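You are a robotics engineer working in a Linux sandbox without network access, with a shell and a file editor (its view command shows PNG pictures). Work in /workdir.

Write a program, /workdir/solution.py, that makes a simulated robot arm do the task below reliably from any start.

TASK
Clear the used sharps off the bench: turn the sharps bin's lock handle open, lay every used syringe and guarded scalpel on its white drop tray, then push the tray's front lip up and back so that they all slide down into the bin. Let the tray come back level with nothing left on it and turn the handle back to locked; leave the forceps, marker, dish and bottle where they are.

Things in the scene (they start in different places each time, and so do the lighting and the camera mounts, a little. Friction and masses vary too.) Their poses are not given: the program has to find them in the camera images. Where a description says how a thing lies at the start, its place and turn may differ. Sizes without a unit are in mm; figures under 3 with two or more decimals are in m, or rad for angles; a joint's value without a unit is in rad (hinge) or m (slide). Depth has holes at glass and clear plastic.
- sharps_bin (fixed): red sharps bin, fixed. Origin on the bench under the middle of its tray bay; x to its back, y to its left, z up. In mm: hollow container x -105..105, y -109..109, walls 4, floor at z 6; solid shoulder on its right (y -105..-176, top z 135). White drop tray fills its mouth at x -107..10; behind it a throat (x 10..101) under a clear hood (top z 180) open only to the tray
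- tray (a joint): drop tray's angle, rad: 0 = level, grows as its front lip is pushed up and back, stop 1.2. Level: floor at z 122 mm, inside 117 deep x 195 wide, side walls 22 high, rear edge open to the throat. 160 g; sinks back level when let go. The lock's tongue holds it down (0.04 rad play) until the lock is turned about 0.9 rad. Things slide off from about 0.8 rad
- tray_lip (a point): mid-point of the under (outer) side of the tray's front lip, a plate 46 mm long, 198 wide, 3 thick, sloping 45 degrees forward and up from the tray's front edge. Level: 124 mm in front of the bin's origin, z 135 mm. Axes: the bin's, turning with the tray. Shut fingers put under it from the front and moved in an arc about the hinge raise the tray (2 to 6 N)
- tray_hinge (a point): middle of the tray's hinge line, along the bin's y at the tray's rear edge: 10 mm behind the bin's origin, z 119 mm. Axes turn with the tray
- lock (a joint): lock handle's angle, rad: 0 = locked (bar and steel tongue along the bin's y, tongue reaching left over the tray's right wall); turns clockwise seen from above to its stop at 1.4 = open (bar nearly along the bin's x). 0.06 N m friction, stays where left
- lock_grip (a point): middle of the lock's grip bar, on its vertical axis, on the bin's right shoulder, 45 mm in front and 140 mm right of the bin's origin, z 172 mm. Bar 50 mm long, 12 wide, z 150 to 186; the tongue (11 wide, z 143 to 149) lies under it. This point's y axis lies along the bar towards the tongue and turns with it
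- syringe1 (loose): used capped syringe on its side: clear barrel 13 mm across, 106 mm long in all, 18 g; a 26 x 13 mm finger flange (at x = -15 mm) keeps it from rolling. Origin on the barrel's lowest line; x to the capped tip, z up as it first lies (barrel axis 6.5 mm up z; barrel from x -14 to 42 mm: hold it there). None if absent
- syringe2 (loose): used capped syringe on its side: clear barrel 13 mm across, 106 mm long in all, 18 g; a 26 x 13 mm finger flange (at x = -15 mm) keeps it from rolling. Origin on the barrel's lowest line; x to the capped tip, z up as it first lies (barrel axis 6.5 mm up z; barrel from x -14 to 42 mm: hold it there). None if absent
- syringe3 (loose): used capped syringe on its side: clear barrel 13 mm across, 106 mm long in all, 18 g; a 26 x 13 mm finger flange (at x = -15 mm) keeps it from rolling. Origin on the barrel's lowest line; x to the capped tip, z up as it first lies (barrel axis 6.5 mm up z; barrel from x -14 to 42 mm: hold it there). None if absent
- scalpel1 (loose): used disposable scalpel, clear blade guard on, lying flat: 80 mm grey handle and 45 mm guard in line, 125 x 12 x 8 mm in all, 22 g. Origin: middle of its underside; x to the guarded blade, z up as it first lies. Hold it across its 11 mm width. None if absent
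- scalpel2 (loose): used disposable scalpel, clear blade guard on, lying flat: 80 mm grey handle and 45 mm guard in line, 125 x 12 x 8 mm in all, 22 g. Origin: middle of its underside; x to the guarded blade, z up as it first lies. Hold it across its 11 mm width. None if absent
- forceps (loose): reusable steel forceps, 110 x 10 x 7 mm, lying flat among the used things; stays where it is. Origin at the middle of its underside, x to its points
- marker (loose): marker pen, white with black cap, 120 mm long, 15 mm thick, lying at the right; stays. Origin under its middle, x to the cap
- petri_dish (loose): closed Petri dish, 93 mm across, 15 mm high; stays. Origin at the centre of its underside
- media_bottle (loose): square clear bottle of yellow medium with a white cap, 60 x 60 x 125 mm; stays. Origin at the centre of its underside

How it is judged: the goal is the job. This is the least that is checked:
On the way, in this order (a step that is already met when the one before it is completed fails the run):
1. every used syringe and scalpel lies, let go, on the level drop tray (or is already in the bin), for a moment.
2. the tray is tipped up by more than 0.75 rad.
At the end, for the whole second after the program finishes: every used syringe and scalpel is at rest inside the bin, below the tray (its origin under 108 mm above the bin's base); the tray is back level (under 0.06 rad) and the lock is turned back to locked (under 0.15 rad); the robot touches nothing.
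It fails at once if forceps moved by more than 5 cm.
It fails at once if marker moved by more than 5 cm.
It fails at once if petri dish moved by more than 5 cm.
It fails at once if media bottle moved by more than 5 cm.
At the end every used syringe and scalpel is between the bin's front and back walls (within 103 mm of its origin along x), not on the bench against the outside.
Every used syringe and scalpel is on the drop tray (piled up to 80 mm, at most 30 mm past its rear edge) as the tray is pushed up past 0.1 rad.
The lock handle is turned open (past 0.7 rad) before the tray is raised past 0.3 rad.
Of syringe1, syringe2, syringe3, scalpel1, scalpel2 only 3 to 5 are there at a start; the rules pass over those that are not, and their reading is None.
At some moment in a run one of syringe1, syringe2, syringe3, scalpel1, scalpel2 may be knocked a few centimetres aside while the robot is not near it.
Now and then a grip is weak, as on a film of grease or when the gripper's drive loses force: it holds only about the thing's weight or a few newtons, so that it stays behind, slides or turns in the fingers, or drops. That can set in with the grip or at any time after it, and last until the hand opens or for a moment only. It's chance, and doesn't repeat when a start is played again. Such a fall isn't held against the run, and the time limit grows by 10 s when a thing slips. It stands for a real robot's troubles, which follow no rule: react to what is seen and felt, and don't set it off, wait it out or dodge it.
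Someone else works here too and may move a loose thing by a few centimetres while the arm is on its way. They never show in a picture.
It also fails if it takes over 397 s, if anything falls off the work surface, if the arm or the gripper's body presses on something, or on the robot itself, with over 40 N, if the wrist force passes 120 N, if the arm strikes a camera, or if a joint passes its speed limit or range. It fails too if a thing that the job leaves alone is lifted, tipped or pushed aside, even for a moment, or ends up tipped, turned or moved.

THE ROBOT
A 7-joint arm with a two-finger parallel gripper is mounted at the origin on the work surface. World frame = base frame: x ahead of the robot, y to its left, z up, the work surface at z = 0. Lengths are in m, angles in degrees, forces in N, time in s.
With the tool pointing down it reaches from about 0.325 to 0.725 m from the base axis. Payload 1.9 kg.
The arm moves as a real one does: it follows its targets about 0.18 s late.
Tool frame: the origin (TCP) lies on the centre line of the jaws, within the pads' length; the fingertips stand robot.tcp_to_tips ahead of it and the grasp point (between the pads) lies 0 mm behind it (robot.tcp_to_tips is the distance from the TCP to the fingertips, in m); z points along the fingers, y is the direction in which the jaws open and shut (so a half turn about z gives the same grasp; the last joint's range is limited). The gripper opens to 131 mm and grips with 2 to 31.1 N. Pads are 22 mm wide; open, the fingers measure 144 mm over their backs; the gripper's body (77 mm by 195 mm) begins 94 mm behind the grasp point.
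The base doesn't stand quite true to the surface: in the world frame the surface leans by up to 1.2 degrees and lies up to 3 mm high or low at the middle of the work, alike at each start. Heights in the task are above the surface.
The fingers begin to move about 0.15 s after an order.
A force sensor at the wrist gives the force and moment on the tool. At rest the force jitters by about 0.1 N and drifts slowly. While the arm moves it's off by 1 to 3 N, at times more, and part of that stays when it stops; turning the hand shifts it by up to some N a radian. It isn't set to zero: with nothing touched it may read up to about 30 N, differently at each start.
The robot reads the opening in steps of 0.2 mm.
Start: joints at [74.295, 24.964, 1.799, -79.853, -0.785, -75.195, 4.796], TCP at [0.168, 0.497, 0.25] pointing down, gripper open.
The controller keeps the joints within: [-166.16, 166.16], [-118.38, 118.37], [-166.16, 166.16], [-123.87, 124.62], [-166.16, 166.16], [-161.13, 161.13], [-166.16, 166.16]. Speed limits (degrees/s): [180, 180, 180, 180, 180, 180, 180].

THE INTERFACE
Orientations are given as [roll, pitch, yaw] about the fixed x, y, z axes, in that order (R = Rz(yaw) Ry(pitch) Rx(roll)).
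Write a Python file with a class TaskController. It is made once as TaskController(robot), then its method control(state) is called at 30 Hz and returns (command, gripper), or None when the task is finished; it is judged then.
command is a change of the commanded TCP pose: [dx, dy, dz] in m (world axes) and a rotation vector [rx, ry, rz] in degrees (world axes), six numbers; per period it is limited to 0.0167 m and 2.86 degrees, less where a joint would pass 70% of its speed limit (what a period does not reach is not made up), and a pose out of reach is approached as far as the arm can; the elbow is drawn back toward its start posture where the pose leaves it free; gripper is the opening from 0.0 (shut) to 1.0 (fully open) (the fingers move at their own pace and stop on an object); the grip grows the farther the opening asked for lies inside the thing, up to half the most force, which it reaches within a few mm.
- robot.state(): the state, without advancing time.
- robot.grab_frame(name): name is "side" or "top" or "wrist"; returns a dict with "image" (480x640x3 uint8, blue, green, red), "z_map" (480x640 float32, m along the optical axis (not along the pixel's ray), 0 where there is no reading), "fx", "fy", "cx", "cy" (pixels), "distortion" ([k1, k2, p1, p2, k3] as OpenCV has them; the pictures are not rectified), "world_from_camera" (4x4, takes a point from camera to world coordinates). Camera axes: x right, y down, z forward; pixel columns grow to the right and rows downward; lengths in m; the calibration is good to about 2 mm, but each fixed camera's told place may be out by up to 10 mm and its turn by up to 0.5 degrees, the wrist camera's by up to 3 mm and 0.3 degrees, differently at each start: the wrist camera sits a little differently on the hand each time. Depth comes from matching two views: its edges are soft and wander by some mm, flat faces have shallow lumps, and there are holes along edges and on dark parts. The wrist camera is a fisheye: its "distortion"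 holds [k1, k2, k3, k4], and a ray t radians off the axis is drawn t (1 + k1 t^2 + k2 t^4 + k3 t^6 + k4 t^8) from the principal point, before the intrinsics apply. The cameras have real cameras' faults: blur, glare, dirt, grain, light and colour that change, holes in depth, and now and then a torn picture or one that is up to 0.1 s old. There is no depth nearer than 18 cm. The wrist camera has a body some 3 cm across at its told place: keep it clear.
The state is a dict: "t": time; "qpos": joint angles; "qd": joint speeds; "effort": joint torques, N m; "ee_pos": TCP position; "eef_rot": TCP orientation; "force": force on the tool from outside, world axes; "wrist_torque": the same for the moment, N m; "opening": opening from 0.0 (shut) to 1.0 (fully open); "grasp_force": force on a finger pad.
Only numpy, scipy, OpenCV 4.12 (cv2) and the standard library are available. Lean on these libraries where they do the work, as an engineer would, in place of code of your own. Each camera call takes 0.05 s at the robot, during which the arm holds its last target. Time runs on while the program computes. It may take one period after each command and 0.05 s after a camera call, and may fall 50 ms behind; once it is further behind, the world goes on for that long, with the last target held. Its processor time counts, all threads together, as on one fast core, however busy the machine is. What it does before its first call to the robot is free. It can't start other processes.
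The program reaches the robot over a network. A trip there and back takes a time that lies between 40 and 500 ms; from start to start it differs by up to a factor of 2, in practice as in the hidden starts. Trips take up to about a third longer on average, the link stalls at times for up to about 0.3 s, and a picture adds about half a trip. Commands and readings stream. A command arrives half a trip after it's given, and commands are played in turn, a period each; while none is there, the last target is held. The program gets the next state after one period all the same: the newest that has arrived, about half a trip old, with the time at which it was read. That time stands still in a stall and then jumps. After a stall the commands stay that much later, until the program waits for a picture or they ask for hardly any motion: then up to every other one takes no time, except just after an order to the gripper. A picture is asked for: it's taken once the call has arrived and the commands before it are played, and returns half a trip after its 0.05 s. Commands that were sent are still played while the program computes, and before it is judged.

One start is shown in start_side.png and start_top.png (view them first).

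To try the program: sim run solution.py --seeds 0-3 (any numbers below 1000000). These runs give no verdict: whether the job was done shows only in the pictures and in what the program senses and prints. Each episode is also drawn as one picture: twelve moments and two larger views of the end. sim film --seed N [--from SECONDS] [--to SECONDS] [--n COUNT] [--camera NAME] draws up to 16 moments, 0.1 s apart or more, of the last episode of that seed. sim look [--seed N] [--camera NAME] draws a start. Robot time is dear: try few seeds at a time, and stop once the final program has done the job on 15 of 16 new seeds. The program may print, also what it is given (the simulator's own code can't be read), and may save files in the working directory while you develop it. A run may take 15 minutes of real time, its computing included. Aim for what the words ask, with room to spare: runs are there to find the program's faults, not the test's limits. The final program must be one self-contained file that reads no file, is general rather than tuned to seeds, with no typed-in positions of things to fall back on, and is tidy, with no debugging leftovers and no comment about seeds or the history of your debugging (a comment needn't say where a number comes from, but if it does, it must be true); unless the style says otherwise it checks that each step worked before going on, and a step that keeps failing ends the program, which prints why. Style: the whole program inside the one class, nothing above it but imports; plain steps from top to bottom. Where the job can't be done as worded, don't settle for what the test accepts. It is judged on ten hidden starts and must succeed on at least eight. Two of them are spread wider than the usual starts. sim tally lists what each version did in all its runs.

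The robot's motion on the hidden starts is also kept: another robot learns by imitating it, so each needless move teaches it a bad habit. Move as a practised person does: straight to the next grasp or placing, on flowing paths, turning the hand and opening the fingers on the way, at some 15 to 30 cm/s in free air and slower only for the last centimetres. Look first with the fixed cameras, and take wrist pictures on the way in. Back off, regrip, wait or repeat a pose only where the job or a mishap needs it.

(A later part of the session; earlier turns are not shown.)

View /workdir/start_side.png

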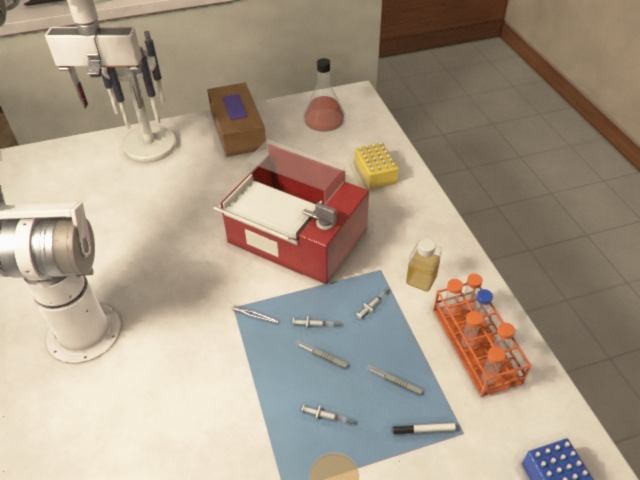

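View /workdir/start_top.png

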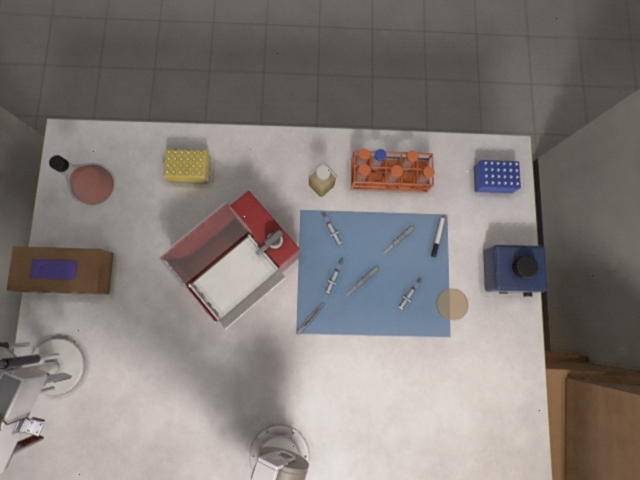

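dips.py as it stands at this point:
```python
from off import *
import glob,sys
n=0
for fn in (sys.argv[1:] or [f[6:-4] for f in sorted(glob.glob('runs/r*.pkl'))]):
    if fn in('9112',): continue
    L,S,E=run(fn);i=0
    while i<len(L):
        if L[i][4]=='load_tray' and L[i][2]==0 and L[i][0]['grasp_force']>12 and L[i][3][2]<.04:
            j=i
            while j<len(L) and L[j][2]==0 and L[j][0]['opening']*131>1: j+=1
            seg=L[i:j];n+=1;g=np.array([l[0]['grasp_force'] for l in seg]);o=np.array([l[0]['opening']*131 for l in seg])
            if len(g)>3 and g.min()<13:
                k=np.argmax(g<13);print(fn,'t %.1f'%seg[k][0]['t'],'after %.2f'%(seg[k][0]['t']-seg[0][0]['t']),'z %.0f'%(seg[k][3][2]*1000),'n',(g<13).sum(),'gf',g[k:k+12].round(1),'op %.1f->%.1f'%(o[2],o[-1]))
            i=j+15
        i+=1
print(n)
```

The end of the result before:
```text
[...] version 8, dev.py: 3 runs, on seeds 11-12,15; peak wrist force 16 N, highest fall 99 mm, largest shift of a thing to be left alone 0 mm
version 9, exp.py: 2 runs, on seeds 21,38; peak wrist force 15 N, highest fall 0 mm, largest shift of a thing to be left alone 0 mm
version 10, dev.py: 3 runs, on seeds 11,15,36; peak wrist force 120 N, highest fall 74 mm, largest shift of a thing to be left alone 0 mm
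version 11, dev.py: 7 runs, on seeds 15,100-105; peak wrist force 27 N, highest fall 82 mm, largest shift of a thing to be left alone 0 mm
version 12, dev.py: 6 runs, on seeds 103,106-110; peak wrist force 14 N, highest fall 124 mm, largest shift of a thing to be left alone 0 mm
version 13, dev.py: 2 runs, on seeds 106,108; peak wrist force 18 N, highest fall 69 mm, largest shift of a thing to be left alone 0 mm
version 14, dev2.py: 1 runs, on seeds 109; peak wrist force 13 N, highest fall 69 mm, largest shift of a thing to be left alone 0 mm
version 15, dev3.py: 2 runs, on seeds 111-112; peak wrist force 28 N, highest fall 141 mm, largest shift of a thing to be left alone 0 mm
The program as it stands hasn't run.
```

```bash
cd /workdir && python3 dips.py; cat lg.py; cat dev3.py | tail -30; cat off.py
```

View /workdir/start_side.png

```text
102 t 30.4 after 1.00 z 90 n 69 gf [5.2 4.2 4.  3.9 3.9 3.9 3.9 3.9 3.9 3.9 3.9 3.9] op 10.9->10.9
106 t 32.3 after 0.20 z 12 n 11 gf [4.9 2.  1.2 1.1 1.  1.  1.  0.9 0.5 0.  0. ] op 12.4->1.7
106 t 36.3 after 0.20 z 12 n 12 gf [6.5 1.5 0.8 0.6 0.6 0.6 0.5 0.4 0.  0.  0.  0. ] op 12.4->1.1
107 t 22.8 after 0.21 z 12 n 12 gf [6.5 2.7 0.6 0.4 0.4 0.4 0.4 0.2 0.  0.  0.  0. ] op 12.6->1.1
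108 t 13.5 after 0.22 z 12 n 13 gf [6.5 2.  0.5 0.3 0.3 0.3 0.3 0.3 0.3 0.2 0.  0. ] op 12.4->1.7
109 t 14.9 after 1.34 z 149 n 50 gf [9.8 8.6 6.7 6.4 6.4 6.3 6.3 6.3 6.3 6.3 6.3 6.3] op 12.6->12.6
109 t 22.8 after 0.29 z 12 n 3 gf [ 6.5  2.3  1.7 15.6 15.6 15.5 15.6 15.6 15.6 15.6 15.6 15.6] op 12.4->12.4
110 t 24.4 after 0.67 z 55 n 4 gf [11.6  3.7  2.   1.6 15.7 15.6 15.5 15.5 15.5 15.5 15.5 15.5] op 12.4->12.4
110 t 41.7 after 0.20 z 12 n 11 gf [6.6 2.8 1.6 1.4 1.4 1.4 1.4 0.  0.  0.  0. ] op 10.9->1.3
36 t 14.4 after 0.57 z 44 n 1 gf [ 3.6 15.6 15.5 15.5 15.5 15.5 15.5 15.6 15.5 15.5 15.5 15.6] op 12.2->12.2
36 t 23.9 after 0.21 z 12 n 103 gf [8.7 5.  4.  3.8 3.8 3.8 3.8 3.8 3.8 3.8 3.8 3.8] op 12.4->12.8
4 t 23.7 after 1.70 z 206 n 4 gf [ 4.9  2.4  2.   1.9 15.6 15.6 15.6 15.5 15.5 15.5 15.5 15.5] op 10.7->9.8
9111 t 13.5 after 0.60 z 55 n 10 gf [3.8 0.  0.  0.  0.  0.  0.  0.  0.  0. ] op 12.2->1.3
9111 t 29.3 after 2.00 z 180 n 9 gf [0. 0. 0. 0. 0. 0. 0. 0. 0.] op 12.4->2.0
9111 t 34.5 after 0.37 z 15 n 10 gf [ 8.7  3.6  2.   1.8  1.7  1.7  1.7 15.5 15.5 15.5 15.5 15.5] op 12.2->1.7
9111 t 41.6 after 0.20 z 12 n 11 gf [4.9 1.6 1.1 1.  0.9 0.9 0.9 0.  0.  0.  0. ] op 10.9->1.1
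9111 t 47.2 after 1.93 z 177 n 9 gf [0. 0. 0. 0. 0. 0. 0. 0. 0.] op 10.7->1.5
83
from off import *
import sys
L,S,E=run(sys.argv[1]);a,b=float(sys.argv[2]),float(sys.argv[3]);k=int(sys.argv[4]) if len(sys.argv)>4 else 5
f0=L[0][0]['force']
for st,p,g,m,n in L[::k]:
    if a<=st['t']<=b: print('%.2f'%st['t'],n[:6],np.round(m[:3]*1000,1),np.round(m[3:]),'cmd z %.1f'%(p[2]*1000),'gap %.0f %.1f'%(g*1000,st['opening']*131),'gf %.1f'%st['grasp_force'],np.round(st['force']-f0,1),'q3,4,6',np.round(st['qpos'][[2,3,5]]))
        p=super().plan_grasp(sharp)
        if not sharp['by_fixed'] and p: print('room %.0f'%(p['room']*1000),np.round(p['grasp'][3:]),p.get('gap'),[round(float(s.crowding(sharp,h)),2) for h in s.SHARPS[sharp['kind']]['holds']]); s.ev('plan',p)
        return p
    def empty_tray(s):
        if TRAYPIC: s.tray_is_bare(s.shoot('wrist'))
        yield from super().empty_tray()
    def control(s,st):
        try: r=super().control(st)
        except Exception:
            import traceback; print(traceback.format_exc()); r=None
        s.L.append((st,s.pose.copy(),s.gap,s.measured_pose(),s.steps.gi_yieldfrom.__name__ if s.steps.gi_yieldfrom else ''))
        if r is None or len(s.L)%15==0:
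            pickle.dump((s.L[s.n[0]:],s.S[s.n[1]:],s.E[s.n[2]:]),s.fh); s.fh.flush(); s.n=[len(s.L),len(s.S),len(s.E)]
        if r is None:
            f0=np.array(s.L[0][0]['force']);pk={}
            for l in s.L: pk[l[4]]=max(pk.get(l[4],0),round(float(np.linalg.norm(l[0]['force']-f0))))
            print(pk,'shift',np.round(np.array(s.fixed_shifts)*1000).tolist(),'wrist',np.round(np.array(s.wrist_shifts)*1000,1).tolist())
        return r

_B2=TaskController
class TaskController(_B2):
    at=[.30,.22,.16,.26,.08]; k=0; op=0
    def control(s,st):
        r=super().control(st)
        if r is None: return r
        if s.load and s.k==s.laid and s.k<5 and s.pose[2]>.06 and np.linalg.norm(s.to_bin(s.pose[:2])-[-.055,0])<s.at[s.k]:
            s.k+=1; s.op=3; print('TEST DROP at',np.round(s.to_bin(s.pose[:2]),3),round(s.pose[2],3))
        s.k=max(s.k,s.laid)
        if s.op: s.op-=1; return r[0],.2
        return r
from util import *
import solution, time
class Fake:
    tcp_to_tips=.011
    def __init__(s,d): s.d=d
    def state(s): return s.d['state']
    def grab_frame(s,n): return s.d[n][0]
def load(s):
    d=pickle.load(open(f'data/s{s}.pkl','rb'));c=solution.TaskController(Fake(d));return c,[c.shoot('top'),c.shoot('side')]
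def draw(c,shot,found,ctr,half,step=.0015,z=.007):
    im,h,_=c.overhead(shot,ctr,0,z,half,step);im=im.astype('u1').copy()
    for f in found:
        e=c.SHARPS[f['kind']]['ends'];a,b=[((f['xy']+x/1000*c.heading(f['angle'])-ctr)/step+half).round().astype(int) for x in e]
        col=(0,255,0) if f['kind']=='syringe' else (0,0,255)
        cv2.line(im,a,b,col,1);cv2.circle(im,b,3,col,1)
        cv2.putText(im,'%d %d %d'%(f['hole']*100,f['edge']*100,f['shade']*100),a,0,.38,(0,0,0),1)
    return im

def run(s):
    fh=open(f'runs/r{s}.pkl','rb');L,S,E=[],[],[]
    try:
        while 1:
            a,b,c=pickle.load(fh);L+=a;S+=b;E+=c
    except Exception: pass
    for x in S: x[0]['depth']=x[0]['depth'].astype('f4')
    return L,S,E
```

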